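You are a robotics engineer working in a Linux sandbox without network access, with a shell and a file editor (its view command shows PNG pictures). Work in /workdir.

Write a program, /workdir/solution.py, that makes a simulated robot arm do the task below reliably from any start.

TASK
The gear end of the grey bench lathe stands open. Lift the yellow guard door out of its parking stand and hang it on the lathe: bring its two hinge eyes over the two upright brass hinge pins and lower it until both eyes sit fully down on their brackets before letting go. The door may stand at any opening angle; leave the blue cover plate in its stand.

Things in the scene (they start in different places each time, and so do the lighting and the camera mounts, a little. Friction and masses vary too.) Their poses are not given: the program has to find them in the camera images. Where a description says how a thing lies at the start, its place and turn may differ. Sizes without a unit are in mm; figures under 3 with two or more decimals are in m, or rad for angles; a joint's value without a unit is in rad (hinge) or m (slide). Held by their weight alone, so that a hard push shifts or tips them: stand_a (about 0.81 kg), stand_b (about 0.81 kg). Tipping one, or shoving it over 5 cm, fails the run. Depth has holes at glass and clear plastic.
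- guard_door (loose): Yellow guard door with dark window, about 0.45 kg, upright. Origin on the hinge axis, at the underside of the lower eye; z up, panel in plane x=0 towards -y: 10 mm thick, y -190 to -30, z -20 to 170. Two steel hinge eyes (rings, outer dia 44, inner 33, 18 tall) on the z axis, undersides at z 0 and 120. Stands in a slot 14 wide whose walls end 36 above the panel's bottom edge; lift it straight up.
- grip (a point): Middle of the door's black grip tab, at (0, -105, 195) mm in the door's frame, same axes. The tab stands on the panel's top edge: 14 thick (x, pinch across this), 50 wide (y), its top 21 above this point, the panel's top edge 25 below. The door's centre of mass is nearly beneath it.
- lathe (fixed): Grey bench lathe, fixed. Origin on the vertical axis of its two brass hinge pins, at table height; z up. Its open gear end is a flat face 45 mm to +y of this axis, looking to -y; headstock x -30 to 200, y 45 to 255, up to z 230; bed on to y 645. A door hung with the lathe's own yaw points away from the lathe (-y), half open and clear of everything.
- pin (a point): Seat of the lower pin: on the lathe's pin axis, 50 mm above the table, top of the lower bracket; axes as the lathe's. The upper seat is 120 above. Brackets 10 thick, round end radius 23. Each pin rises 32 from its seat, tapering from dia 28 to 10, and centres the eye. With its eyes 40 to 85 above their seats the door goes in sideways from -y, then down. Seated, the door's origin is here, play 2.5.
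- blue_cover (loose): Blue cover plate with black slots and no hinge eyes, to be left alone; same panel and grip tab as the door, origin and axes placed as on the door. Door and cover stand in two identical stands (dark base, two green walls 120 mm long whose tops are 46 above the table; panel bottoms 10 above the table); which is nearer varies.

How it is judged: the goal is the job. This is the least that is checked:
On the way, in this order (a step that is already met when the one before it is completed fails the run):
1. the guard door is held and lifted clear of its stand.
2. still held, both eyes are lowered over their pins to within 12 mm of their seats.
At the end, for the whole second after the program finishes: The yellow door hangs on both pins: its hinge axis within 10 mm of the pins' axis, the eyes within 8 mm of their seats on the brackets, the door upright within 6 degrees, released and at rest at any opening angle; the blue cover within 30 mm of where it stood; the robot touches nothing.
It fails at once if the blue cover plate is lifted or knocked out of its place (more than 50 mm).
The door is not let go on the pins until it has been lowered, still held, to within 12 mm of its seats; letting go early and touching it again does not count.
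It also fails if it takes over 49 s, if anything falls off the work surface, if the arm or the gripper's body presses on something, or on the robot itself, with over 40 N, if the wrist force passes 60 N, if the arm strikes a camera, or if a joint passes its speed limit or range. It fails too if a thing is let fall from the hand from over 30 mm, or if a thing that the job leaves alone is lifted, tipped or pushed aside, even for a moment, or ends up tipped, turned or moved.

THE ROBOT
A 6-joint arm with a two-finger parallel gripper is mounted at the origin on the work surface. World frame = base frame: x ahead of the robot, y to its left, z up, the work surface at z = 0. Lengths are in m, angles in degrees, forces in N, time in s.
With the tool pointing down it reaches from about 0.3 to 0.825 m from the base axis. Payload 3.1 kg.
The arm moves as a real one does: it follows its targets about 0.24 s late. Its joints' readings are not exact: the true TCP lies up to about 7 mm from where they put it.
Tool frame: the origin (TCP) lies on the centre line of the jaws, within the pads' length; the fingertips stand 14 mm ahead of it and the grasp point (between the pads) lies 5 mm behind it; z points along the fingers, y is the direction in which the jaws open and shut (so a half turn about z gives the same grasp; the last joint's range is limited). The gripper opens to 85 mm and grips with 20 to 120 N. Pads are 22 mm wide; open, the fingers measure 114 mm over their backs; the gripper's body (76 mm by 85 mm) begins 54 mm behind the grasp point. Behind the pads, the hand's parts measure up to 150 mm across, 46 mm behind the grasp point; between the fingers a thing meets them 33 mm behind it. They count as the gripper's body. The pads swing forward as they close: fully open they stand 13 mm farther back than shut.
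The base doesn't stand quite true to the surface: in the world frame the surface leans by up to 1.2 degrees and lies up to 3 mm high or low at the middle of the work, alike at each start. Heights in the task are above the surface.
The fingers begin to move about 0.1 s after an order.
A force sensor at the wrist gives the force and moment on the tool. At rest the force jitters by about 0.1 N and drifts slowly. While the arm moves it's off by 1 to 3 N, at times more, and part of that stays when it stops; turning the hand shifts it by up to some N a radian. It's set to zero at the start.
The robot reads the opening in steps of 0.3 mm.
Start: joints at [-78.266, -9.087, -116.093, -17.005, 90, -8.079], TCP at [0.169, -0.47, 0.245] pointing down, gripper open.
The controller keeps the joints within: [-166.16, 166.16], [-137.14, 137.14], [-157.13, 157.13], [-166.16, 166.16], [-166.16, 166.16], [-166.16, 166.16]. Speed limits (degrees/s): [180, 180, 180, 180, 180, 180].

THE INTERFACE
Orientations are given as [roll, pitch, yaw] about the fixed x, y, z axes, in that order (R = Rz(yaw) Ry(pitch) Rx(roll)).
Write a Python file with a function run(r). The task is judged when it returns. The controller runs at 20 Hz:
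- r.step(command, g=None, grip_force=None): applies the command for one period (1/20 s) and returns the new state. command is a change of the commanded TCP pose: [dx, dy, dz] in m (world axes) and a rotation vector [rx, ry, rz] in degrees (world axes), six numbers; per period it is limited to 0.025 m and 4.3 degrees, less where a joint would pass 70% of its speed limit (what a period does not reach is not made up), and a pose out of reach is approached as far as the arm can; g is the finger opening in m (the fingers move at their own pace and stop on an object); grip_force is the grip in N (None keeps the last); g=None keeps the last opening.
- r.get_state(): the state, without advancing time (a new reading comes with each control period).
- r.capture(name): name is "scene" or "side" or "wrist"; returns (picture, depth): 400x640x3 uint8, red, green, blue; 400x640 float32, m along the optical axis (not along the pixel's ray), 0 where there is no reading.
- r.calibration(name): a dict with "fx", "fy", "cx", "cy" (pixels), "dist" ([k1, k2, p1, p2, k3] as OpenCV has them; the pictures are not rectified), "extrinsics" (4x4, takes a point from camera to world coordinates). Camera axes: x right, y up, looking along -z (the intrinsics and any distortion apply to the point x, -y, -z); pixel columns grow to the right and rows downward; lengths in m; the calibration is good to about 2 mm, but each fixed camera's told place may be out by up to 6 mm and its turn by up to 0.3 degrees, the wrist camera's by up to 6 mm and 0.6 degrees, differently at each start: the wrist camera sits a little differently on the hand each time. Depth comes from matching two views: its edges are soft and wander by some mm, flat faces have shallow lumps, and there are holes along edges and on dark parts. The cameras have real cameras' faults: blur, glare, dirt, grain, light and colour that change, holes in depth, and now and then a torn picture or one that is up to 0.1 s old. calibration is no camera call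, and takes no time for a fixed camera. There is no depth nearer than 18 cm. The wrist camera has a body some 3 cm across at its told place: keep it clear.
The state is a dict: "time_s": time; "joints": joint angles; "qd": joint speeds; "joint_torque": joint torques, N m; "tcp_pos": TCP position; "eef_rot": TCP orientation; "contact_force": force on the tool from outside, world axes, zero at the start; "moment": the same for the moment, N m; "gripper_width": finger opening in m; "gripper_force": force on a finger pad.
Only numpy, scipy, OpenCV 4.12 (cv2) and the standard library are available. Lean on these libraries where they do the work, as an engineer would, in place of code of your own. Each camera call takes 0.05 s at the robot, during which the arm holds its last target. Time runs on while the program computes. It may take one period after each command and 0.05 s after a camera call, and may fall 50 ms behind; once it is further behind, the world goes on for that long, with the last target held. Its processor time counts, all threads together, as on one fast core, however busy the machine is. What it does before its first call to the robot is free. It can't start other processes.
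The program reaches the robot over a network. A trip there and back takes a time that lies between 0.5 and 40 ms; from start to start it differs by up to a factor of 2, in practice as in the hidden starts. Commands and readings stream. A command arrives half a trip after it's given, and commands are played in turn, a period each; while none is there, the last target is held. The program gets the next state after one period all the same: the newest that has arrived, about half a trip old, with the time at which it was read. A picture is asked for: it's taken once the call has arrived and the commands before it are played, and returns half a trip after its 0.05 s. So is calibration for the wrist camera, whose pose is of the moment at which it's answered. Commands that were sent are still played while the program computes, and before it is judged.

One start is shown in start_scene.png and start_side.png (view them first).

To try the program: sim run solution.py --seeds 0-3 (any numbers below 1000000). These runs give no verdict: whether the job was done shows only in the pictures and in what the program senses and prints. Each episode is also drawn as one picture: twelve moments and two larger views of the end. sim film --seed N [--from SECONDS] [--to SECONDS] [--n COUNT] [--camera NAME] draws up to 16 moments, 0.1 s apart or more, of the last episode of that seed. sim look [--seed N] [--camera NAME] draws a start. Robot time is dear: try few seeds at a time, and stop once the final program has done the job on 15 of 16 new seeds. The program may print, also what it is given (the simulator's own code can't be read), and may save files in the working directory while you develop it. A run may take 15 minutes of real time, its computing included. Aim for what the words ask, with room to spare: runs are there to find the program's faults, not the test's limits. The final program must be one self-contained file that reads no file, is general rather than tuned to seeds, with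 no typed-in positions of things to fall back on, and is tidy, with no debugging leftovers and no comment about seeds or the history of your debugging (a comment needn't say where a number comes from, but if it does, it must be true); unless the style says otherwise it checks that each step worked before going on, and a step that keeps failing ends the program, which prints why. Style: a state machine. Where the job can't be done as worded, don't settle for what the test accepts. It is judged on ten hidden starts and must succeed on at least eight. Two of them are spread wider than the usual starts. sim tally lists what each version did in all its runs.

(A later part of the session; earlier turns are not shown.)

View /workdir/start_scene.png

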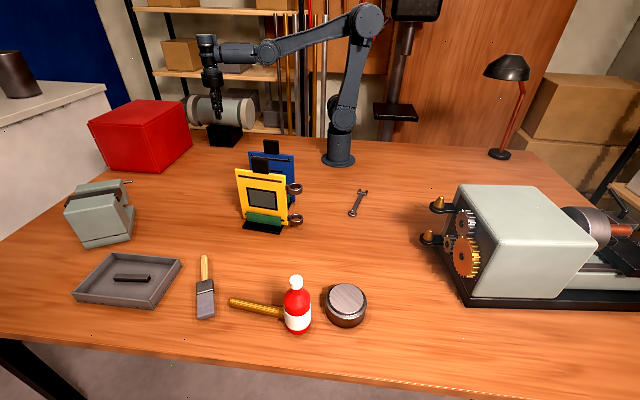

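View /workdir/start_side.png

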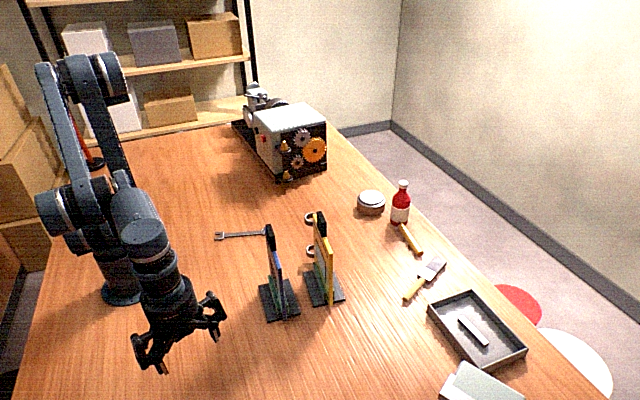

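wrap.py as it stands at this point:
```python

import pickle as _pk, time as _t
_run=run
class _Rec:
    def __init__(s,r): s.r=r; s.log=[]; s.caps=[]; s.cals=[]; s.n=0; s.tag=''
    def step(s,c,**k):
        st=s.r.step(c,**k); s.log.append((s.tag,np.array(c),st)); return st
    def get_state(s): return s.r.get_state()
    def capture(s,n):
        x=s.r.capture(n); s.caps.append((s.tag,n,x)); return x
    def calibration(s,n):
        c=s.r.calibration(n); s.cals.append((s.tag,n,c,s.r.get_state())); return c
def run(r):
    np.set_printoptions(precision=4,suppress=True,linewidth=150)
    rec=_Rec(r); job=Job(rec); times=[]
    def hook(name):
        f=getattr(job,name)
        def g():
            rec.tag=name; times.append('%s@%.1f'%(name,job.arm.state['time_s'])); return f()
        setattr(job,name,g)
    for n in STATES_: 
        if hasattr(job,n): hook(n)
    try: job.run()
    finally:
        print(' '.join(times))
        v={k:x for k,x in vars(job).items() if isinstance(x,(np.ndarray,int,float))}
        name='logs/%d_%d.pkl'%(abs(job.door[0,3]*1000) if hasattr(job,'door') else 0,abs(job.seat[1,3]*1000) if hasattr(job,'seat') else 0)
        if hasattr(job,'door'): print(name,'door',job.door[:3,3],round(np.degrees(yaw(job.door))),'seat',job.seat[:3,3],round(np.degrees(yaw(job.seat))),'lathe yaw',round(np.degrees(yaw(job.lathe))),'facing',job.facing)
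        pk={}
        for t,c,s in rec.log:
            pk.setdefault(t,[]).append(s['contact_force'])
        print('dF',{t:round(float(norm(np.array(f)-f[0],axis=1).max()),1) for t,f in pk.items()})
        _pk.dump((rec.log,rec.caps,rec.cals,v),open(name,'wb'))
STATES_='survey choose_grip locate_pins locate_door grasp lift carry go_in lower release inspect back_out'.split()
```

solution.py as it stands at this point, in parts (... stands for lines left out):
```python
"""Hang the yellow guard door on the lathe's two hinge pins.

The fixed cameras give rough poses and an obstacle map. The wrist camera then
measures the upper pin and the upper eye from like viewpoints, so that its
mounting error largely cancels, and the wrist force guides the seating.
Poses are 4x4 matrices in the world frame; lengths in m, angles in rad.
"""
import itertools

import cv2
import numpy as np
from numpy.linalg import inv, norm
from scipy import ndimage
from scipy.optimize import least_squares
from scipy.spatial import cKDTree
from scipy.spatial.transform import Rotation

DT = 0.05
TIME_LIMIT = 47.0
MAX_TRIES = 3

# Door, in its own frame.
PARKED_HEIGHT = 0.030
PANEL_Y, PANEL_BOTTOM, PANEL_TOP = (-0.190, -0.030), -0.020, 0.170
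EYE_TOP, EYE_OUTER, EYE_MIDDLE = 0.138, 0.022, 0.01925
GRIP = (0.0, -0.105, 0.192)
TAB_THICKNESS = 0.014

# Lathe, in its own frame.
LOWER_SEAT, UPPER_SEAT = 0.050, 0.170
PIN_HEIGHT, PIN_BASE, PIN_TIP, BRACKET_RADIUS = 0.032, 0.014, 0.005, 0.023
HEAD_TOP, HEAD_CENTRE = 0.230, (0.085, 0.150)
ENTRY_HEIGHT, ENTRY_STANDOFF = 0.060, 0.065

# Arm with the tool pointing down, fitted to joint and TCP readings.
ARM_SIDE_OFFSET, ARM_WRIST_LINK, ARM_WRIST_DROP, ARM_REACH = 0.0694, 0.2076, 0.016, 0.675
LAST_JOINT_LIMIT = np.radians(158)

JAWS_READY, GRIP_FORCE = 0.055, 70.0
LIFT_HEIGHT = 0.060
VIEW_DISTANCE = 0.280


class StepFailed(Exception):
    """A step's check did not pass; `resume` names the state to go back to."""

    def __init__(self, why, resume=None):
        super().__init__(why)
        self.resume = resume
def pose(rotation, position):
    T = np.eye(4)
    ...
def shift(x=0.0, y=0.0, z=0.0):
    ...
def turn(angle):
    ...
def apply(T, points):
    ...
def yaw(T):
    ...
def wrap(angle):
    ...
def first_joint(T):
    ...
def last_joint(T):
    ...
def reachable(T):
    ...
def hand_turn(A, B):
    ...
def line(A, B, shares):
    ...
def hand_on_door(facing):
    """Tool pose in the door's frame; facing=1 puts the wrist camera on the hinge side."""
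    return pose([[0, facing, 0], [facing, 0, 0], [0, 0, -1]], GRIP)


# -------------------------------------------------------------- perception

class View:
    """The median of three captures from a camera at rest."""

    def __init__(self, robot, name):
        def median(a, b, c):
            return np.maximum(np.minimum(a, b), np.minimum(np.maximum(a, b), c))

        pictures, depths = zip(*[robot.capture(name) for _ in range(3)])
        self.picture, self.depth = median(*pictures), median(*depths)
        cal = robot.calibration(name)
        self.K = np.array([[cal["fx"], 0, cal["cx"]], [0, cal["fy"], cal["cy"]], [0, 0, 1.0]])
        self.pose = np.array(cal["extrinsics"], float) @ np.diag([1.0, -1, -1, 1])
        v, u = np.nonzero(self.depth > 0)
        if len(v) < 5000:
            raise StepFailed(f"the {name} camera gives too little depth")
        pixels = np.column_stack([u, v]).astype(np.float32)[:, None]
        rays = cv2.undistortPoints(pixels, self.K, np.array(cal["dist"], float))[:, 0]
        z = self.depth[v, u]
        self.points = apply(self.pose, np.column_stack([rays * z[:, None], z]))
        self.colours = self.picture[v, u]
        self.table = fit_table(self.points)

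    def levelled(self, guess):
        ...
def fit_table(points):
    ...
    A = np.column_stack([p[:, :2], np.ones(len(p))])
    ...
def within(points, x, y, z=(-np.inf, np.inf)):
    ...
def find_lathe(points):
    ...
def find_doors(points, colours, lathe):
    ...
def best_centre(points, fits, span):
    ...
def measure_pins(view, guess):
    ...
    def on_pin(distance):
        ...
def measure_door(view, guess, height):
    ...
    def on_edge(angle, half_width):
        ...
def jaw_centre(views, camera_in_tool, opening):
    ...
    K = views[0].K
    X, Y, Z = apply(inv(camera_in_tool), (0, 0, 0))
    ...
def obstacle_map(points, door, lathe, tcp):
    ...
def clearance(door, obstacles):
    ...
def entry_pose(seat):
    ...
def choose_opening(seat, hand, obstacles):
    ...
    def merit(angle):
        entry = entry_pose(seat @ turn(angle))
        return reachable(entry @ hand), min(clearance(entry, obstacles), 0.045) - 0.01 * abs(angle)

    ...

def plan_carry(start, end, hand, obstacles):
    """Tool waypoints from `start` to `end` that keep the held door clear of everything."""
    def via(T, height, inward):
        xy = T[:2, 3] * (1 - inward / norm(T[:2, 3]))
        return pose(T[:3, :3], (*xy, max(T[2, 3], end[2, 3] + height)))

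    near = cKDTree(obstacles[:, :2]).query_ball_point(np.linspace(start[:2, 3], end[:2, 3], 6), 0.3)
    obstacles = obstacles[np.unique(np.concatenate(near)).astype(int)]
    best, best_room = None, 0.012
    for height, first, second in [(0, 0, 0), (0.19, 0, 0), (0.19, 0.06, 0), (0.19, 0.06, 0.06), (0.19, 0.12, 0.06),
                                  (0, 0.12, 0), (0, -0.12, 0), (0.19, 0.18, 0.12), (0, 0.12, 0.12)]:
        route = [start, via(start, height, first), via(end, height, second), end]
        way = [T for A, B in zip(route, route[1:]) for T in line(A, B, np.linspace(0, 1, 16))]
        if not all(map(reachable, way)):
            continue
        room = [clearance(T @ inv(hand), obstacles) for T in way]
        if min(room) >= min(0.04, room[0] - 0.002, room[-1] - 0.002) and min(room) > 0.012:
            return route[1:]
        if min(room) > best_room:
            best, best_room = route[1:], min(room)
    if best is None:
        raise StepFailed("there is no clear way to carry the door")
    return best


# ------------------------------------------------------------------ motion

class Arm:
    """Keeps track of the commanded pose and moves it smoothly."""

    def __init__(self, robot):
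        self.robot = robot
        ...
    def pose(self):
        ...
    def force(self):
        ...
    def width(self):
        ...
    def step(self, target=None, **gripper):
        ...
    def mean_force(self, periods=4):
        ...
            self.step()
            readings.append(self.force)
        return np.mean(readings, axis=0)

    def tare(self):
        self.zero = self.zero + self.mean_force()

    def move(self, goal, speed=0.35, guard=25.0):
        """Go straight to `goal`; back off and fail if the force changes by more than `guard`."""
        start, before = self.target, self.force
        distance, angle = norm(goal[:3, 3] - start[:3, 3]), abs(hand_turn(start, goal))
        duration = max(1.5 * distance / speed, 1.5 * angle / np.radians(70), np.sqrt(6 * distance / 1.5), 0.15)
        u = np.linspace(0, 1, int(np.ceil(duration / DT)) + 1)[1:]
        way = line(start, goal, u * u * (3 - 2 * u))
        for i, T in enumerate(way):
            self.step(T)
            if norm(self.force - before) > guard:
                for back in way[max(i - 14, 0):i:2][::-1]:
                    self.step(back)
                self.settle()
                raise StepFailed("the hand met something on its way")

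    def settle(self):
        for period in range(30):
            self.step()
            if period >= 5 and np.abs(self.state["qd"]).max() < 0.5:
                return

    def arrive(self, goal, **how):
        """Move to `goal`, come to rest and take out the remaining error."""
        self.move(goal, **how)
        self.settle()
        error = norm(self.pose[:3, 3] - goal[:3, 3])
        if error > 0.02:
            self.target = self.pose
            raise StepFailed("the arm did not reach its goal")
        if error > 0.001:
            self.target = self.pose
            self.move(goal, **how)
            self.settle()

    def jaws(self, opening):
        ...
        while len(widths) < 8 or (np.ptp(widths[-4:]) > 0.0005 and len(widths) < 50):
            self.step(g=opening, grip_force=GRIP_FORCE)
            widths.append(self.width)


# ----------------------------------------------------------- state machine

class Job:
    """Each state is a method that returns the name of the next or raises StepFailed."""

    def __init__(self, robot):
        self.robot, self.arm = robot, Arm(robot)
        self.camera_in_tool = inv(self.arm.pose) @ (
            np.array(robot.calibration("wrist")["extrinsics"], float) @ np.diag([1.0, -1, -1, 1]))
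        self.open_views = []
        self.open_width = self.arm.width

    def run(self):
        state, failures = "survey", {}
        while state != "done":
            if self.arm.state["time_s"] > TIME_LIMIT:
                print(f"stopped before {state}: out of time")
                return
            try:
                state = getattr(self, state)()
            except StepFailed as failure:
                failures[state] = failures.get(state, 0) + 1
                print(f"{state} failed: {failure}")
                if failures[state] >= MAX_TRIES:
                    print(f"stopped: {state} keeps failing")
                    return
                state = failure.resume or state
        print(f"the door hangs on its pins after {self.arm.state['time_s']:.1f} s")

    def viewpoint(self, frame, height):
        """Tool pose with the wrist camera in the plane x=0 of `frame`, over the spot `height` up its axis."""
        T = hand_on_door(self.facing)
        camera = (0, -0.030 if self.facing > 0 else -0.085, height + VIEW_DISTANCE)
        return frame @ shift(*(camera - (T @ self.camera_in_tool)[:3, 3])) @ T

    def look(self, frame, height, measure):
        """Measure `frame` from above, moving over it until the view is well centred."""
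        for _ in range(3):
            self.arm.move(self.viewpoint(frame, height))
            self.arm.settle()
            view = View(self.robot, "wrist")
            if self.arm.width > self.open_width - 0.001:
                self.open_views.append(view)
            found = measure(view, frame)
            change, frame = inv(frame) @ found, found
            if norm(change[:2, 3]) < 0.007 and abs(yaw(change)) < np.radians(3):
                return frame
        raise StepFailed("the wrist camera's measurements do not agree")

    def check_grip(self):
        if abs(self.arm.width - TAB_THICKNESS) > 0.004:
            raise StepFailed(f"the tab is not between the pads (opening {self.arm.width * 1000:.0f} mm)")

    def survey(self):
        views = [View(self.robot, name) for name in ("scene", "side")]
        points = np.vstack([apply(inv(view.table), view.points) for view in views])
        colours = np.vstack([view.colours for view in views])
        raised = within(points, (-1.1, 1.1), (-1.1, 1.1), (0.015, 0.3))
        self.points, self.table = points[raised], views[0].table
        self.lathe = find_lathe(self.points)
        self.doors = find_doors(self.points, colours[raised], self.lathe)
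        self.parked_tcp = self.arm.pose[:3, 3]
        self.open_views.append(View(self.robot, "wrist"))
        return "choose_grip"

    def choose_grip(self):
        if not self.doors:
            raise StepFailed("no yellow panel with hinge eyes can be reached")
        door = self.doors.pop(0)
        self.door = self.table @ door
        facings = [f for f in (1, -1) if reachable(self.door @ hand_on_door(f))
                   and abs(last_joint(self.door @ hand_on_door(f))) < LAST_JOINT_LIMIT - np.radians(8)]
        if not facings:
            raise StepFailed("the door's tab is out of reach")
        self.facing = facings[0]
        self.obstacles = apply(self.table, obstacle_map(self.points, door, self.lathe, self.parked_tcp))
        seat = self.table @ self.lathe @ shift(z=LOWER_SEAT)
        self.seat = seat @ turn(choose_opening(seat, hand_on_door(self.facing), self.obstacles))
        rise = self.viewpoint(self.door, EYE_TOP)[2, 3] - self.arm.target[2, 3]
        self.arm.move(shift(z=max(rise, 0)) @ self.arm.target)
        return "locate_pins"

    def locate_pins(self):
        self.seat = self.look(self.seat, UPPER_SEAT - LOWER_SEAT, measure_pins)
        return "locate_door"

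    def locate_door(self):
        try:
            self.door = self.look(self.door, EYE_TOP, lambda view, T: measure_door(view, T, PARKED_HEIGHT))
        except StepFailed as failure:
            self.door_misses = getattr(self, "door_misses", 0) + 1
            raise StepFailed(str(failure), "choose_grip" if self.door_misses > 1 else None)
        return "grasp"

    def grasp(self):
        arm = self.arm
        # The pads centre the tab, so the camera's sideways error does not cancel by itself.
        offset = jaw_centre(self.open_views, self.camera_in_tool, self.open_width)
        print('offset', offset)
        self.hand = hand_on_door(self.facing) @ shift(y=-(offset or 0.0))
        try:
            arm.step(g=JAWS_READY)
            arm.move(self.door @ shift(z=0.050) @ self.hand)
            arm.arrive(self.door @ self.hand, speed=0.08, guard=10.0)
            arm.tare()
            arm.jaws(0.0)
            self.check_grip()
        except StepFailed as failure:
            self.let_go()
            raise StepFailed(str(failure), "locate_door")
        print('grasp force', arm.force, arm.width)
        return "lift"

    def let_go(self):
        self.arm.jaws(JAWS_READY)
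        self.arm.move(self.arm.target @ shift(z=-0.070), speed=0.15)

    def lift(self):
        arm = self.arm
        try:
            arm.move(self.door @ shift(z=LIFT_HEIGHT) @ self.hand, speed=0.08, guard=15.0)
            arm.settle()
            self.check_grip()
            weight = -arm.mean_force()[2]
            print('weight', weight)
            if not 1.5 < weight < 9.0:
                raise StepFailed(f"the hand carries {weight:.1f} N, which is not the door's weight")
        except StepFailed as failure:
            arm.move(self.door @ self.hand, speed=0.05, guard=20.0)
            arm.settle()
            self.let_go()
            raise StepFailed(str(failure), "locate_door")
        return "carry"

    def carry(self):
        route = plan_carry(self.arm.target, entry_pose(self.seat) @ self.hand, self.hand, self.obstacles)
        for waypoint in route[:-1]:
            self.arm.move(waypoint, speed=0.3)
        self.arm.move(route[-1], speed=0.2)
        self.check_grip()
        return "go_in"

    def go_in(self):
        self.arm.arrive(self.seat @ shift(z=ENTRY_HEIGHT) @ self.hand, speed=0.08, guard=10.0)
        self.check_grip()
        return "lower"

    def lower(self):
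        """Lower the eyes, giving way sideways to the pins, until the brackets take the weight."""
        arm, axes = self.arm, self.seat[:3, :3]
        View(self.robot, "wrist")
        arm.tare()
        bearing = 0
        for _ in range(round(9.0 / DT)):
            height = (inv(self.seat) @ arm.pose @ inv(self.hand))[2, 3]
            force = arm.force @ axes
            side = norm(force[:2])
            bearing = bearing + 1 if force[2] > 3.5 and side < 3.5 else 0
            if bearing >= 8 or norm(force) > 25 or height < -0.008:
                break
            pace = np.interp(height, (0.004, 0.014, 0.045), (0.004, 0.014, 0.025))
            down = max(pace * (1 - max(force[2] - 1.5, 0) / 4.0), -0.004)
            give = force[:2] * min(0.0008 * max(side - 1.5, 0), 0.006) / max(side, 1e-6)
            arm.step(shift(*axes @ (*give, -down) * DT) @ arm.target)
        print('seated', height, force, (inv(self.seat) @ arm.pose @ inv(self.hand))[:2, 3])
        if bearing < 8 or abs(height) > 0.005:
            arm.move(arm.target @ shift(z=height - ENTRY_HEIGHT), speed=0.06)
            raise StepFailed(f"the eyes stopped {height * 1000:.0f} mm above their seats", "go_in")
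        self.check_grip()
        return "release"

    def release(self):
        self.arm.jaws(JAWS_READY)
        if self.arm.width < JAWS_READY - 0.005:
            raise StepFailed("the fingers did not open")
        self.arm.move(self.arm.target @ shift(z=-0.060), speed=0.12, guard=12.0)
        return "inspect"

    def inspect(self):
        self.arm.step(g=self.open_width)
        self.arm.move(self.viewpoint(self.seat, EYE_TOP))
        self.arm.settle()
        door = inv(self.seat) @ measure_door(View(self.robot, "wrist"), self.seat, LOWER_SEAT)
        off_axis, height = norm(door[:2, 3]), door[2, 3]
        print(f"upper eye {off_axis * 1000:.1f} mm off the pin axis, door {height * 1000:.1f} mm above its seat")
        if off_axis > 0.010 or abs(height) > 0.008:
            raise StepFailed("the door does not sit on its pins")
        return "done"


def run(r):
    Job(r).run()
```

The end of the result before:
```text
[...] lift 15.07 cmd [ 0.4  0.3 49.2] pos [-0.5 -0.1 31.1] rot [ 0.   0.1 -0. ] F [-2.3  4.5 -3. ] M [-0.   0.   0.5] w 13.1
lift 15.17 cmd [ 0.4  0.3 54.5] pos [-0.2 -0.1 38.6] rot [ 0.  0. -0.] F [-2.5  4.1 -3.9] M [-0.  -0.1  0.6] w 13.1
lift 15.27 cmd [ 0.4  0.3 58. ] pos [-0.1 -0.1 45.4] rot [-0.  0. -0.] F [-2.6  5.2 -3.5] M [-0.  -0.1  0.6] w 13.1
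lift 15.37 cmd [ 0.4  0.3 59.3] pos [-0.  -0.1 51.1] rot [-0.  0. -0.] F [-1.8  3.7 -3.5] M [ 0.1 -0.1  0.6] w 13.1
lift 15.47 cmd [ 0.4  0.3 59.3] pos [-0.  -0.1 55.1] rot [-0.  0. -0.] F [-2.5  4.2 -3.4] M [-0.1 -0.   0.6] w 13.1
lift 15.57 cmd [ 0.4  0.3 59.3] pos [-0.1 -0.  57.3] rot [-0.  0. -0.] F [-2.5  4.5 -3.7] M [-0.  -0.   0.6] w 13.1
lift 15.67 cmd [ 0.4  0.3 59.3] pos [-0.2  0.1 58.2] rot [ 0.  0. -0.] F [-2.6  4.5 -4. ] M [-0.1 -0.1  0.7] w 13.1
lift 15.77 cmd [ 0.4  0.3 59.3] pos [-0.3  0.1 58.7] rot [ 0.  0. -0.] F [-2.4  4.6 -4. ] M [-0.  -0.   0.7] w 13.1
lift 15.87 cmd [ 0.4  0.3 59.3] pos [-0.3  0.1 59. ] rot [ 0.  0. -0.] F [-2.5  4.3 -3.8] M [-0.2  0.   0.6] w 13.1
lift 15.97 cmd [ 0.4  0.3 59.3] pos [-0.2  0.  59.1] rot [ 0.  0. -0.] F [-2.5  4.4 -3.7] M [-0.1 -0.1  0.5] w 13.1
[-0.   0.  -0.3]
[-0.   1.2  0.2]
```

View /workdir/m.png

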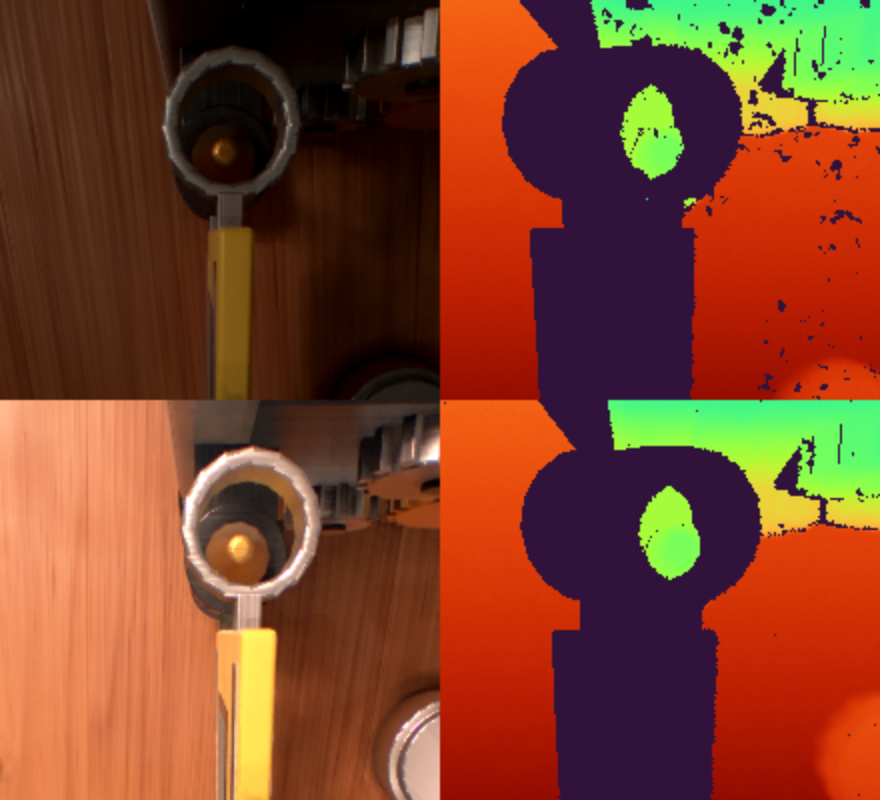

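```bash
cd /workdir; python3 - <<'E'
s=open('solution.py').read()
def rep(a,b):
    global s
    assert s.count(a)==1,a
    s=s.replace(a,b)
def between(a,b,new):
    global s
    i=s.index(a);j=s.index(b,i);s=s[:i]+new+s[j:]
rep("import itertools\n","import itertools\nfrom collections import Counter\n")
rep("from scipy.spatial import cKDTree\n","")
rep("LIFT_HEIGHT = 0.060\n","LIFT_HEIGHT = 0.060\nHIGH_CARRY = 0.210  # above the entry height: the door's bottom edge passes over the cover's tab\nROOM_WANTED, ROOM_NEEDED = 0.045, 0.012\n")
rep("min(clearance(entry, obstacles), 0.045)","min(clearance(entry, obstacles), ROOM_WANTED)")
between("    near = cKDTree","# ------------------------------------------------------------------ motion",'''    def length(route):
        return sum(norm(B[:3, 3] - A[:3, 3]) for A, B in zip(route, route[1:]))

    options = itertools.product((0, HIGH_CARRY), (0, 0.06, 0.12, 0.18), (0, 0.06, 0.12))
    routes = [[start, via(start, height, first), via(end, height, second), end] for height, first, second in options]
    best, least_lack = None, np.inf
    for route in sorted(routes, key=length):
        way = [T for A, B in zip(route, route[1:]) for T in line(A, B, np.linspace(0, 1, 16))]
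        if not all(map(reachable, way)):
            continue
        room = np.array([clearance(T @ inv(hand), obstacles) for T in way])
        xy = np.array([T[:2, 3] for T in way])
        # Near its two ends a route cannot have more room than the ends themselves.
        wanted = np.minimum(ROOM_WANTED, np.minimum(*[room[i] + 0.2 * norm(xy - xy[i], axis=1) for i in (0, -1)]))
        lack = (wanted - room).max()
        if room.min() > ROOM_NEEDED and lack < least_lack:
            best, least_lack = route[1:], lack
            if lack < 0.003:
                break
    if best is None:
        raise StepFailed("there is no clear way to carry the door")
    return best


''')
rep("def move(self, goal, speed=0.35, guard=25.0):","def move(self, goal, speed=0.35, guard=28.0):")
rep("start, before = self.target, self.force\n        distance, angle = norm(goal[:3, 3] - start[:3, 3]), abs(hand_turn(start, goal))\n",
    "start, before = self.target, self.force\n        distance, angle = norm(goal[:3, 3] - start[:3, 3]), abs(hand_turn(start, goal))\n        if distance < 1e-4 and angle < 1e-3:\n            return\n")
rep('''            if period >= 5 and np.abs(self.state["qd"]).max() < 0.5:''','''            if period >= 6 and np.abs(self.state["qd"]).max() < 0.4:''')
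between("        error = norm(self.pose[:3, 3] - goal","    def jaws",'''        error = norm(self.pose[:3, 3] - goal[:3, 3])
        if error > 0.0012:
            self.target = self.pose
            self.move(goal, **how)
            self.settle()
        if norm(self.pose[:3, 3] - goal[:3, 3]) > 0.006:
            raise StepFailed("the arm did not reach its goal")

''')
between("class Job:","def run(r):",'''class Job:
    """Each state is a method that returns the name of the next or raises StepFailed.

    survey > choose_grip > locate_pins > locate_door > grasp > lift > carry >
    go_in > lower > release > inspect; a failed `lower` goes by way of `realign`.
    """

    # Where to turn when a state has failed twice.
    SECOND_RESORT = {"choose_grip": "survey", "locate_pins": "survey", "locate_door": "choose_grip"}

    def __init__(self, robot):
        self.robot, self.arm = robot, Arm(robot)
        self.camera_in_tool = inv(self.arm.pose) @ camera_pose(robot.calibration("wrist"))
        self.open_width = self.arm.width
        self.open_views = []
        self.state, self.failures = "survey", Counter()

    def run(self):
        while self.state != "done":
            if self.arm.state["time_s"] > TIME_LIMIT:
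                print(f"stopped before {self.state}: out of time")
                return
            try:
                self.state = getattr(self, self.state)()
            except StepFailed as failure:
                print(f"{self.state} failed: {failure}")
                self.failures[self.state] += 1
                if self.failures[self.state] >= MAX_TRIES:
                    print(f"stopped: {self.state} keeps failing")
                    return
                if failure.resume:
                    self.state = failure.resume
                elif self.failures[self.state] > 1:
                    self.state = self.SECOND_RESORT.get(self.state, self.state)
        print(f"the door hangs on its pins after {self.arm.state['time_s']:.1f} s")

    def viewpoint(self, frame, height):
        """Tool pose from which the wrist camera looks down on the spot `height` up the z axis of `frame`.

        After a failure the spot is put elsewhere in the picture, away from any dirt or glare.
        """
        T = hand_on_door(self.facing)
        back = (0.030 if self.facing > 0 else 0.085) + 0.025 * self.facing * (self.failures[self.state] % 2)
        return frame @ shift(*((0, -back, height + VIEW_DISTANCE) - (T @ self.camera_in_tool)[:3, 3])) @ T

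    def view_from_above(self, frame, height):
        self.arm.move(self.viewpoint(frame, height))
        self.arm.settle()
        view = View(self.robot, "wrist")
        if self.arm.width > self.open_width - 0.001:
            self.open_views.append(view)
        return view

    def locate(self, frame, height, measure):
        """Measure `frame` from above, moving over it until the view is well centred."""
        for _ in range(3):
            found = measure(self.view_from_above(frame, height), frame)
            change, frame = inv(frame) @ found, found
            if norm(change[:2, 3]) < 0.007 and abs(yaw(change)) < np.radians(3):
                return frame
        raise StepFailed("the wrist camera's measurements do not agree")

    def check_grip(self):
        if abs(self.arm.width - TAB_THICKNESS) > 0.004:
            raise StepFailed(f"the tab is not between the pads (opening {self.arm.width * 1000:.0f} mm)")

    def let_go(self):
        self.arm.jaws(JAWS_READY)
        if self.arm.width < JAWS_READY - 0.005:
            raise StepFailed("the fingers did not open")
        self.arm.move(self.arm.target @ shift(z=-0.065), speed=0.12, guard=15.0)

    def survey(self):
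        views = [View(self.robot, name) for name in ("scene", "side")]
        points = np.vstack([apply(inv(view.table), view.points) for view in views])
        colours = np.vstack([view.colours for view in views])
        raised = within(points, (-1.1, 1.1), (-1.1, 1.1), (0.015, 0.3))
        self.points, self.table = points[raised], views[0].table
        self.lathe = find_lathe(self.points)
        self.doors = find_doors(self.points, colours[raised], self.lathe)
        self.survey_tcp = self.arm.pose[:3, 3]
        return "choose_grip"

    def choose_grip(self):
        """Take the next door candidate; settle which way the hand faces and the opening angle."""
        if not self.doors:
            raise StepFailed("no yellow panel with hinge eyes was found")
        door = self.doors.pop(0)
        self.door = self.table @ door
        grips = {facing: self.door @ hand_on_door(facing) for facing in (1, -1)}
        facings = [facing for facing, T in grips.items()
                   if reachable(T) and abs(last_joint(T)) < LAST_JOINT_LIMIT - np.radians(8)]
        if not facings:
            raise StepFailed("the door's tab is out of reach")
        self.facing = facings[0]
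        self.obstacles = apply(self.table, obstacle_map(self.points, door, self.lathe, self.survey_tcp))
        seat = self.table @ self.lathe @ shift(z=LOWER_SEAT)
        self.seat = seat @ turn(choose_opening(seat, hand_on_door(self.facing), self.obstacles))
        rise = self.viewpoint(self.door, EYE_TOP)[2, 3] - self.arm.target[2, 3]
        self.arm.move(shift(z=max(rise, 0)) @ self.arm.target)
        return "locate_pins"

    def locate_pins(self):
        self.seat = self.locate(self.seat, UPPER_SEAT - LOWER_SEAT, measure_pins)
        return "locate_door"

    def locate_door(self):
        self.door = self.locate(self.door, EYE_TOP, lambda view, T: measure_door(view, T, PARKED_HEIGHT))
        return "grasp"

    def grasp(self):
        arm = self.arm
        # The pads centre the tab, so the camera's sideways error does not cancel by itself.
        offset = jaw_centre(self.open_views, self.camera_in_tool, self.open_width)
        if offset is None:
            print("the pads were not made out; using the camera's told place")
        self.hand = hand_on_door(self.facing) @ shift(y=-(offset or 0.0))
        try:
            arm.step(g=JAWS_READY)
            arm.move(self.door @ shift(z=0.055) @ self.hand)
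            arm.arrive(self.door @ self.hand, speed=0.08, guard=12.0)
            arm.tare()
            arm.jaws(0.0)
            self.check_grip()
        except StepFailed as failure:
            self.let_go()
            raise StepFailed(str(failure), "locate_door")
        return "lift"

    def lift(self):
        arm = self.arm
        try:
            # The joints break loose unevenly: start slowly so as not to jerk the stand.
            arm.move(self.door @ shift(z=0.007) @ self.hand, speed=0.010, guard=15.0)
            arm.move(self.door @ shift(z=LIFT_HEIGHT) @ self.hand, speed=0.08, guard=15.0)
            arm.settle()
            self.check_grip()
            load = -arm.mean_force()[2]
            if load > 10.0:
                raise StepFailed(f"the hand carries {load:.1f} N, more than the door alone")
        except StepFailed as failure:
            arm.move(self.door @ self.hand, speed=0.05, guard=20.0)
            arm.settle()
            self.let_go()
            raise StepFailed(str(failure), "locate_door")
        return "carry"

    def carry(self):
        self.check_grip()
        *over, entry = plan_carry(self.arm.target, entry_pose(self.seat) @ self.hand, self.hand, self.obstacles)
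        for waypoint in over:
            self.arm.move(waypoint, speed=0.3)
        self.arm.move(entry, speed=0.22)
        self.check_grip()
        return "go_in"

    def go_in(self):
        self.arm.arrive(self.seat @ shift(z=ENTRY_HEIGHT) @ self.hand, speed=0.08, guard=12.0)
        self.check_grip()
        return "lower"

    def lower(self):
        """Lower the eyes, giving way sideways to the pins, until the brackets take the weight."""
        arm, axes = self.arm, self.seat[:3, :3]
        arm.tare()
        bearing = stalled = 0
        for _ in range(round(10.0 / DT)):
            height = (inv(self.seat) @ arm.pose @ inv(self.hand))[2, 3]
            force = arm.force @ axes
            side = norm(force[:2])
            bearing = bearing + 1 if force[2] > 3.0 and side < 4.0 and height < SEAT_TOLERANCE else 0
            stalled = stalled + 1 if force[2] > 4.5 else 0
            if bearing >= 6 or stalled >= 40 or norm(force) > 30 or height < -0.008:
                break
            pace = np.interp(height, (0.004, 0.014, 0.045), (0.004, 0.014, 0.025))
            down = max(pace * (1 - max(force[2] - 1.5, 0) / 4.0), -0.006)
            give = min(0.0012 * max(side - 2.0, 0), 0.008) if height < PIN_HEIGHT + 0.003 else 0
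            arm.step(shift(*axes @ (*force[:2] * give / max(side, 1e-6), -down) * DT) @ arm.target)
        self.check_grip()
        if bearing < 6:
            arm.move(arm.target @ shift(z=height - ENTRY_HEIGHT), speed=0.08)
            raise StepFailed(f"the eyes did not seat ({height * 1000:.0f} mm above their seats)", "realign")
        return "release"

    def realign(self):
        """Measure the upper pin anew, through the held door's upper eye."""
        self.arm.settle()
        try:
            self.seat = measure_pins(View(self.robot, "wrist"), self.seat)
        except StepFailed as failure:
            raise StepFailed(str(failure), "go_in")
        return "go_in"

    def release(self):
        self.let_go()
        return "inspect"

    def inspect(self):
        door = inv(self.seat) @ measure_door(self.view_from_above(self.seat, EYE_TOP), self.seat, LOWER_SEAT)
        off_axis, height = norm(door[:2, 3]), door[2, 3]
        print(f"upper eye {off_axis * 1000:.1f} mm off the pins' axis, door {height * 1000:+.1f} mm from seat height")
        if off_axis > 0.010 or abs(height) > 0.008:
            raise StepFailed("the door does not sit on its pins")
        return "done"


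''')
rep("ENTRY_HEIGHT, ENTRY_STANDOFF = 0.060, 0.065\n","ENTRY_HEIGHT, ENTRY_STANDOFF = 0.060, 0.065\nSEAT_TOLERANCE = 0.003\n")
rep('''self.pose = np.array(cal["extrinsics"], float) @ np.diag([1.0, -1, -1, 1])''','''self.pose = camera_pose(cal)''')
rep('''class View:''','''def camera_pose(calibration):
    """The camera's pose with OpenCV's axes."""
    return np.array(calibration["extrinsics"], float) @ np.diag([1.0, -1, -1, 1])


class View:''')
rep("# Arm with the tool pointing down, fitted to joint and TCP readings.","# Arm with the tool pointing down, fitted to joint and TCP readings; reach and limit keep a margin.")
open('solution.py','w').write(s)
w=open('wrap.py').read()
w=w.replace("back_out","realign").replace("        print(' '.join(times))","""        print(' '.join(times))
        for k in range(20): job.arm.step()
        rec.tag='end'; View(rec,'scene'); View(rec,'side'); View(rec,'wrist')
        lo=[s for t,c,s in rec.log if t=='lower']
        if lo:
            s=lo[-1];T=pose(Rotation.from_euler('xyz',s['eef_rot'],degrees=True).as_matrix(),s['tcp_pos'])
            print('seated at',(inv(job.seat)@T@inv(job.hand))[:3,3]*1e3,'F',s['contact_force']-lo[1]['contact_force'],'offset',(inv(hand_on_door(job.facing))@job.hand)[1,3]*1e3,'room',clearance(entry_pose(job.seat),job.obstacles),'J6min',min(s['joints'][5] for t,c,s in rec.log))""")
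open('wrap.py','w').write(w)
E
rm logs/*; cat solution.py wrap.py > t.py; sim run t.py --seeds 6-9
sed 's/for facing in (1, -1)}/for facing in (-1, 1)}/' t.py > t2.py;  sim run t2.py --seeds 14-14
sed 's/^        return "locate_door"$/        self.seat = self.seat @ shift(0.006, -0.005)\n        return "locate_door"/' t.py > t3.py;  sim run t3.py --seeds 16-16
```

```text
seed 6: ran (30.12 s, 0.48 s of it while the program computed)
  peaks (forces smoothed over 0.04 s; joint_speed as a share of its limit): {'wrist_N': 5.25, 'joint_speed': 0.23}
  printed:
    upper eye 4.1 mm off the pins' axis, door -2.6 mm from seat height
    the door hangs on its pins after 26.9 s
    survey@0.0 choose_grip@0.0 locate_pins@1.2 locate_door@6.5 grasp@9.7 lift@13.6 carry@16.4 go_in@17.7 lower@19.4 release@24.4 inspect@25.8
    seated at [ 1.1906  0.7818 -0.9068] F [-0.3533 -1.485   7.9447] offset -2.1991452416790116 room 0.07977419809715387 J6min -104.59699750402139
    logs/432_201.pkl door [ 0.4329 -0.0525  0.0302] -15 seat [0.4665 0.2012 0.0472] 6 lathe yaw 6 facing 1
    dF {'choose_grip': 2.3, 'locate_pins': 7.3, 'locate_door': 12.9, 'grasp': 1.7, 'lift': 6.8, 'carry': 3.0, 'go_in': 2.4, 'lower': 8.0, 'release': 5.3, 'inspect': 2.5}
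seed 7: ran (29.42 s, 0.56 s of it while the program computed)
  peaks (forces smoothed over 0.04 s; joint_speed as a share of its limit): {'wrist_N': 6.09, 'joint_speed': 0.26}
  printed:
    upper eye 4.3 mm off the pins' axis, door -3.4 mm from seat height
    the door hangs on its pins after 26.3 s
    survey@0.0 choose_grip@0.0 locate_pins@1.3 locate_door@5.4 grasp@8.7 lift@12.7 carry@15.4 go_in@16.9 lower@18.6 release@23.8 inspect@25.2
    seated at [ 0.7074  0.9344 -1.7913] F [-0.6899 -1.1561  6.6133] offset 1.1683432380090053 room 0.0746962247303469 J6min -106.63319632043245
    logs/557_306.pkl door [0.558 0.015 0.023] 1 seat [0.6302 0.3065 0.0396] 0 lathe yaw 0 facing 1
    dF {'choose_grip': 1.9, 'locate_pins': 5.7, 'locate_door': 3.3, 'grasp': 1.7, 'lift': 7.2, 'carry': 3.2, 'go_in': 4.5, 'lower': 6.8, 'release': 3.8, 'inspect': 1.6}
seed 8: ran (29.52 s, 0.59 s of it while the program computed)
  peaks (forces smoothed over 0.04 s; joint_speed as a share of its limit): {'wrist_N': 5.98, 'joint_speed': 0.27}
  printed:
    upper eye 3.8 mm off the pins' axis, door -2.1 mm from seat height
    the door hangs on its pins after 26.3 s
    survey@0.0 choose_grip@0.0 locate_pins@1.2 locate_door@6.4 grasp@9.3 lift@13.3 carry@16.1 go_in@17.3 lower@18.9 release@23.8 inspect@25.3
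    seated at [ 0.8675  0.7    -0.4682] F [-0.9722 -1.8757  8.0038] offset 1.6914639454001112 room 0.07754849110051058 J6min -109.32126525500601
    logs/484_279.pkl door [0.485  0.053  0.0249] 6 seat [0.4975 0.2797 0.0417] 2 lathe yaw 2 facing 1
    dF {'choose_grip': 1.8, 'locate_pins': 6.4, 'locate_door': 3.1, 'grasp': 2.6, 'lift': 5.9, 'carry': 3.1, 'go_in': 4.8, 'lower': 8.3, 'release': 6.7, 'inspect': 2.0}
seed 9: ran (29.17 s, 0.66 s of it while the program computed)
  peaks (forces smoothed over 0.04 s; joint_speed as a share of its limit): {'wrist_N': 5.03, 'joint_speed': 0.36}
  printed:
    upper eye 4.1 mm off the pins' axis, door -2.9 mm from seat height
    the door hangs on its pins after 25.9 s
    survey@0.0 choose_grip@0.0 locate_pins@1.2 locate_door@5.1 grasp@8.4 lift@12.5 carry@15.2 go_in@16.6 lower@18.2 release@23.4 inspect@24.8
    seated at [ 0.7931  1.4314 -1.3782] F [-0.5096 -1.3731  7.305 ] offset -3.142369187967446 room 0.07320800562019261 J6min -133.08345754223606
    logs/569_213.pkl door [ 0.5699 -0.0439  0.026 ] 24 seat [0.5309 0.2137 0.0441] -6 lathe yaw -6 facing 1
    dF {'choose_grip': 1.8, 'locate_pins': 5.1, 'locate_door': 8.3, 'grasp': 1.9, 'lift': 5.5, 'carry': 3.5, 'go_in': 3.3, 'lower': 7.5, 'release': 6.2, 'inspect': 2.2}
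seed 6 drawn, picture: /workdir/pics/film_10_6.png
seed 7 drawn, picture: /workdir/pics/film_10_7.png
seed 8 drawn, picture: /workdir/pics/film_10_8.png
seed 9 drawn, picture: /workdir/pics/film_10_9.png
4 run
seed 14: ran (30.2 s, 0.53 s of it while the program computed)
  peaks (forces smoothed over 0.04 s; joint_speed as a share of its limit): {'wrist_N': 6.26, 'joint_speed': 0.34}
  printed:
    upper eye 5.1 mm off the pins' axis, door -2.1 mm from seat height
    the door hangs on its pins after 26.8 s
    survey@0.0 choose_grip@0.0 locate_pins@1.1 locate_door@6.4 grasp@8.9 lift@13.1 carry@15.9 go_in@17.7 lower@19.4 release@24.1 inspect@25.6
    seated at [ 0.7197  0.0269 -0.1914] F [-0.8424 -1.6488  7.303 ] offset -1.8934902377772314 room 0.06503016157468659 J6min -8.079411665833916
    logs/512_319.pkl door [ 0.5127 -0.0406  0.0248] 23 seat [0.4848 0.3192 0.0401] 12 lathe yaw 12 facing -1
    dF {'choose_grip': 1.3, 'locate_pins': 3.5, 'locate_door': 7.7, 'grasp': 4.5, 'lift': 7.4, 'carry': 3.3, 'go_in': 5.8, 'lower': 7.4, 'release': 5.2, 'inspect': 2.0}
seed 14 drawn, picture: /workdir/pics/film_11_14.png
1 run
seed 16: ran (31.18 s, 0.6 s of it while the program computed)
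  peaks (forces smoothed over 0.04 s; joint_speed as a share of its limit): {'wrist_N': 7.17, 'joint_speed': 0.37}
  printed:
    upper eye 5.7 mm off the pins' axis, door -1.8 mm from seat height
    the door hangs on its pins after 28.0 s
    survey@0.0 choose_grip@0.0 locate_pins@1.2 locate_door@6.2 grasp@10.1 lift@14.0 carry@16.7 go_in@19.0 lower@20.7 release@25.5 inspect@26.9
    seated at [-2.9458  2.9753 -0.4751] F [-2.2853 -1.783   9.9083] offset 0.5907131746327436 room 0.07870574353071039 J6min -148.71616550138125
    logs/446_325.pkl door [ 0.446  -0.1438  0.0289] 26 seat [0.5246 0.3258 0.0415] -12 lathe yaw -12 facing 1
    dF {'choose_grip': 1.8, 'locate_pins': 6.1, 'locate_door': 3.8, 'grasp': 1.9, 'lift': 6.4, 'carry': 4.6, 'go_in': 2.7, 'lower': 10.3, 'release': 7.2, 'inspect': 2.4}
seed 16 drawn, picture: /workdir/pics/film_12_16.png
1 run
```

```bash
cd /workdir; cat > cmp.py <<'E'
from solution import *
import pickle,glob,sys
rows=[]
for f in sorted(glob.glob('logs/*'))[:6]:
    log,caps,cals,v=pickle.load(open(f,'rb'))
    g=lambda tag,n:np.median([x[0] for t,m,x in caps if t==tag and m==n][:3],axis=0)
    c=[c for t,n,c,s in cals if n=='scene'][0]
    p=apply(inv(camera_pose(c))@v['door'],(0,-.11,-.02));u=int(c['fx']*p[0]/p[2]+c['cx']);w=int(c['fy']*p[1]/p[2]+c['cy'])
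    a,b=[g(t,'scene')[w-25:w+25,u-40:u+40,::-1] for t in('survey','end')]
    a=a*130/a.mean();b=b*130/b.mean()
    rows.append(cv2.resize(np.hstack([a,b,abs(a-b)*2]).clip(0,255).astype(np.uint8),None,fx=4,fy=4,interpolation=cv2.INTER_NEAREST))
cv2.imwrite('m.png',np.vstack(rows))
E
python3 cmp.py
sed 's/^        return "locate_door"$/        self.seat = self.seat @ shift(0.0, -0.016)\n        return "locate_door"/' t.py > t3.py;  sim run t3.py --seeds 10-10
```

View /workdir/m.png

View /workdir/pics/film_11_14.png

```text
seed 10: ran (34.08 s, 0.2 s of it while the program computed)
  peaks (forces smoothed over 0.04 s; joint_speed as a share of its limit): {'wrist_N': 7.68, 'joint_speed': 0.28}
  printed:
    upper eye 12.0 mm off the pins' axis, door -2.3 mm from seat height
    inspect failed: the door does not sit on its pins
    upper eye 11.5 mm off the pins' axis, door -2.6 mm from seat height
    inspect failed: the door does not sit on its pins
    upper eye 11.6 mm off the pins' axis, door -2.2 mm from seat height
    inspect failed: the door does not sit on its pins
    stopped: inspect keeps failing
    survey@0.0 choose_grip@0.0 locate_pins@1.2 locate_door@6.1 grasp@9.7 lift@13.7 carry@16.5 go_in@18.2 lower@19.9 release@26.1 inspect@27.5 inspect@28.5 inspect@29.8
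    seated at [ 2.5684 13.6522 -0.6329] F [-0.4209 -0.1353  6.6113] offset 3.26230962468034 room 0.09446913978425277 J6min -108.0769889060583
    logs/566_244.pkl door [ 0.5669 -0.0893  0.0214] -8 seat [0.4955 0.2442 0.0384] -10 lathe yaw -10 facing 1
    dF {'choose_grip': 1.9, 'locate_pins': 4.6, 'locate_door': 9.6, 'grasp': 3.3, 'lift': 6.3, 'carry': 2.8, 'go_in': 4.8, 'lower': 9.3, 'release': 4.6, 'inspect': 2.7}
seed 10 drawn, picture: /workdir/pics/film_13_10.png
1 run
```

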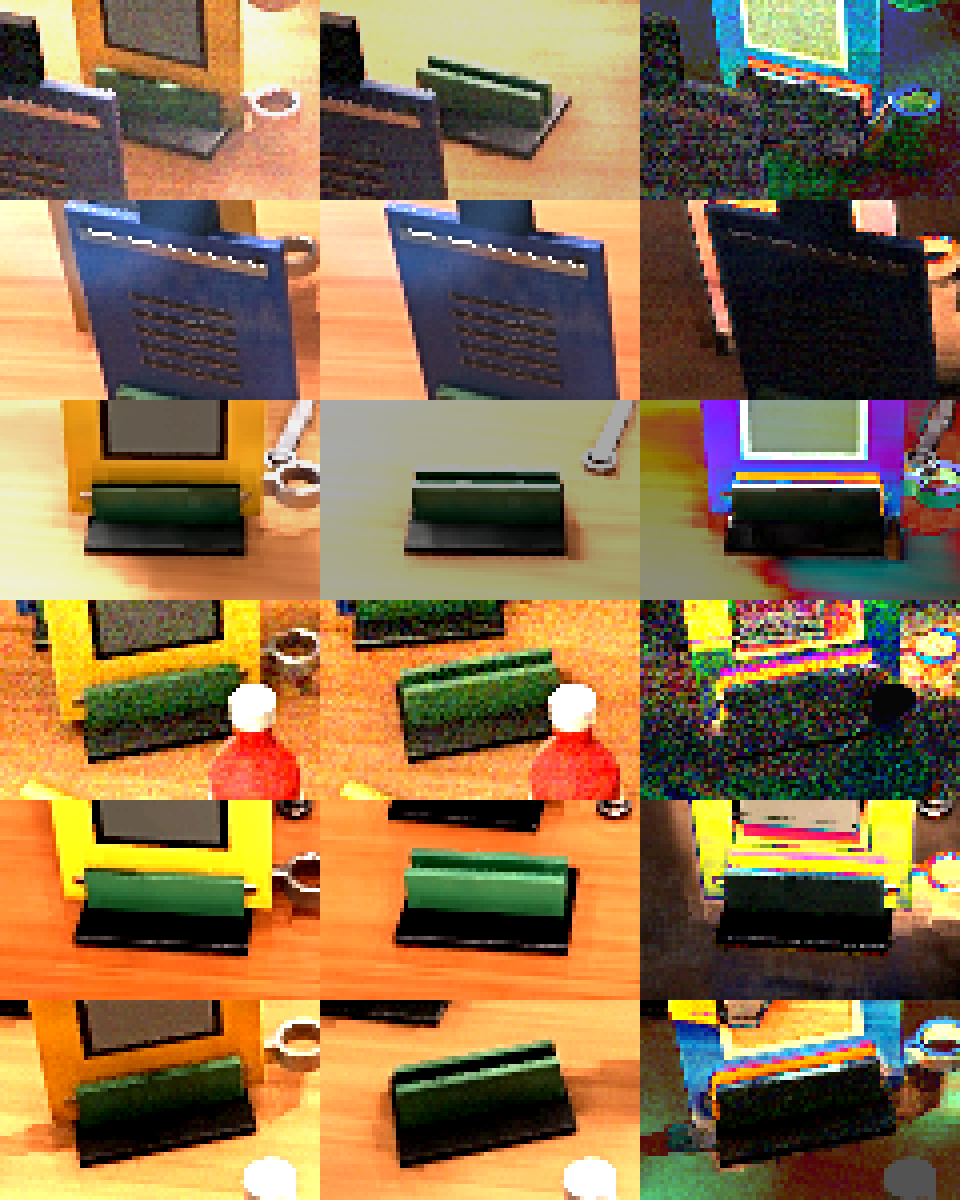

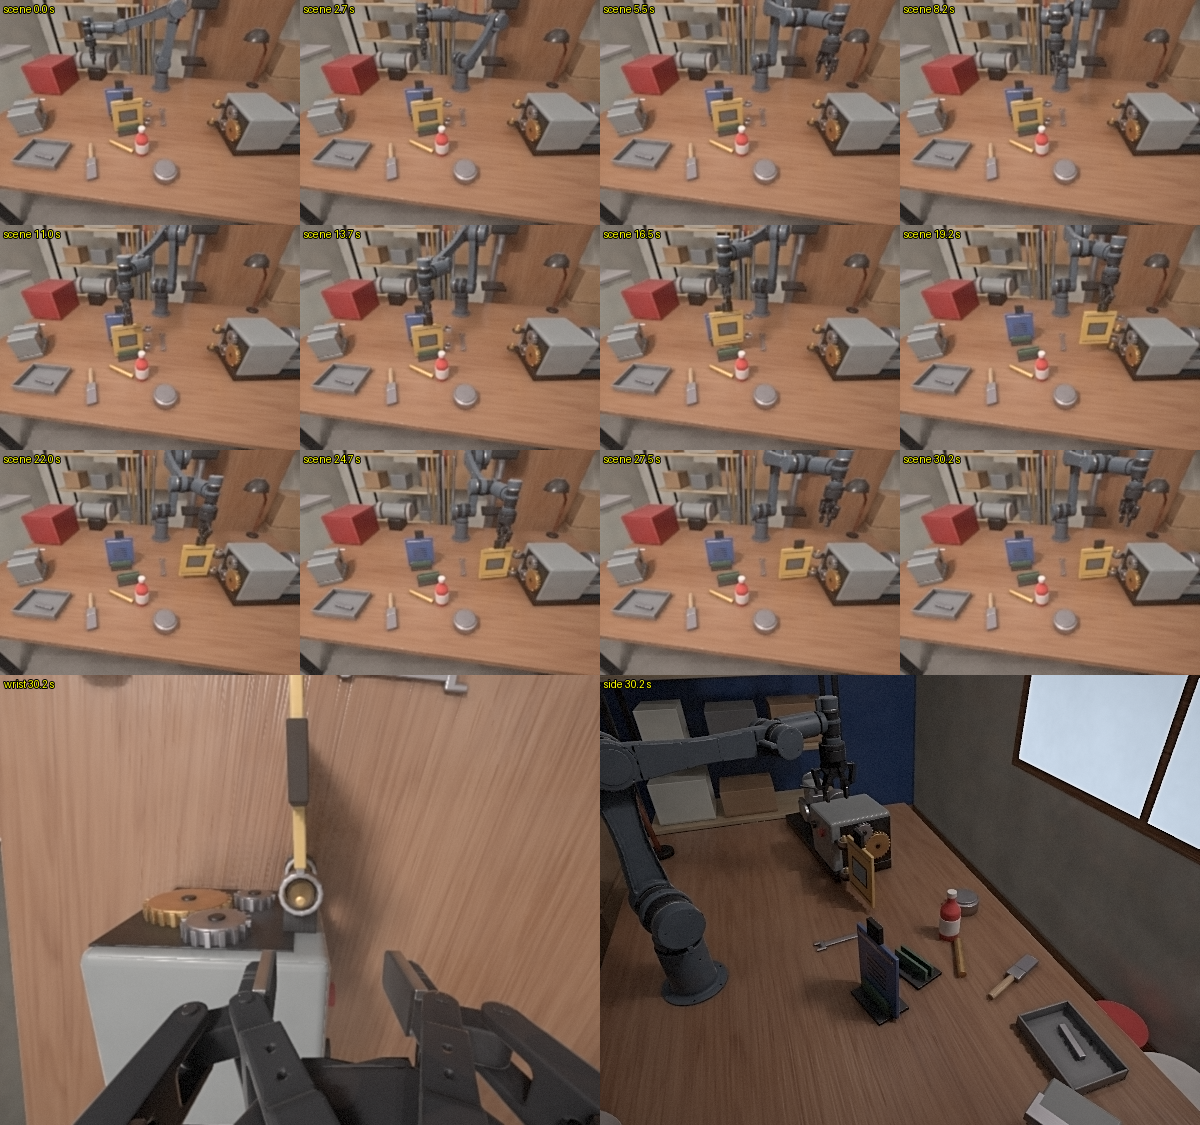

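```bash
cd /workdir; sed 's/^        return "locate_door"$/        self.seat = self.seat @ shift(0.020, 0.0)\n        return "locate_door"/' t.py > t3.py;  sim run t3.py --seeds 12-12; sim run t.py --seeds 2-3
```

```text
seed 12: ran (41.06 s, 0.1 s of it while the program computed)
  peaks (forces smoothed over 0.04 s; joint_speed as a share of its limit): {'wrist_N': 11.28, 'joint_speed': 0.28}
  printed:
    lower failed: the eyes did not seat (30 mm above their seats)
    realign failed: the upper pin does not fit its shape
    lower failed: the eyes did not seat (30 mm above their seats)
    realign failed: the upper pin does not fit its shape
    lower failed: the eyes did not seat (30 mm above their seats)
    stopped: lower keeps failing
    survey@0.0 choose_grip@0.0 locate_pins@1.0 locate_door@6.0 grasp@10.1 lift@13.9 carry@16.7 go_in@19.4 lower@21.1 realign@25.4 go_in@25.9 lower@27.5 realign@31.7 go_in@32.3 lower@33.9
    seated at [-0.6049 -0.6931 65.7022] F [0.0009 0.0719 0.2227] offset 0.058590623132839456 room 0.06407671691245422 J6min -121.84350459355564
    logs/582_306.pkl door [ 0.5826 -0.2293  0.0298] -4 seat [0.6004 0.3069 0.0436] -6 lathe yaw -6 facing 1
    dF {'choose_grip': 1.7, 'locate_pins': 4.7, 'locate_door': 3.3, 'grasp': 3.0, 'lift': 5.6, 'carry': 3.7, 'go_in': 1.7, 'lower': 15.5, 'realign': 1.5}
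seed 12 drawn, picture: /workdir/pics/film_14_12.png
1 run
seed 2: ran (32.63 s, 0.47 s of it while the program computed)
  peaks (forces smoothed over 0.04 s; joint_speed as a share of its limit): {'wrist_N': 5.61, 'joint_speed': 0.28}
  printed:
    upper eye 5.3 mm off the pins' axis, door -2.5 mm from seat height
    the door hangs on its pins after 29.4 s
    survey@0.0 choose_grip@0.0 locate_pins@1.1 locate_door@6.2 grasp@10.7 lift@14.5 carry@17.2 go_in@20.3 lower@21.9 release@27.0 inspect@28.4
    seated at [ 0.8513  0.495  -0.9867] F [-1.7934 -1.6114  7.8607] offset -1.5454243829896783 room 0.08342030889256945 J6min -95.58471823954099
    logs/407_332.pkl door [ 0.4075 -0.2608  0.0276] -48 seat [0.5841 0.3329 0.0387] -4 lathe yaw -4 facing 1
    dF {'choose_grip': 1.4, 'locate_pins': 4.2, 'locate_door': 3.5, 'grasp': 5.9, 'lift': 6.9, 'carry': 2.6, 'go_in': 2.2, 'lower': 8.2, 'release': 6.0, 'inspect': 1.8}
seed 3: ran (33.72 s, 0.4 s of it while the program computed)
  peaks (forces smoothed over 0.04 s; joint_speed as a share of its limit): {'wrist_N': 5.65, 'joint_speed': 0.32}
  printed:
    upper eye 3.9 mm off the pins' axis, door -1.8 mm from seat height
    the door hangs on its pins after 30.4 s
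    survey@0.0 choose_grip@0.0 locate_pins@1.2 locate_door@6.1 grasp@10.3 lift@13.9 carry@16.6 go_in@21.3 lower@23.0 release@27.9 inspect@29.4
    seated at [ 0.6488  1.2537 -0.5001] F [-0.807  -1.5299  7.9662] offset -0.6384646906810038 room 0.07719310380032916 J6min -89.17671200730516
    logs/629_299.pkl door [ 0.6296 -0.1877  0.0257] -33 seat [0.4419 0.2997 0.0422] -12 lathe yaw -12 facing 1
    dF {'choose_grip': 1.8, 'locate_pins': 4.1, 'locate_door': 3.1, 'grasp': 2.2, 'lift': 6.1, 'carry': 3.2, 'go_in': 2.5, 'lower': 8.0, 'release': 5.9, 'inspect': 2.6}
seed 2 drawn, picture: /workdir/pics/film_16_2.png
seed 3 drawn, picture: /workdir/pics/film_16_3.png
2 run
```

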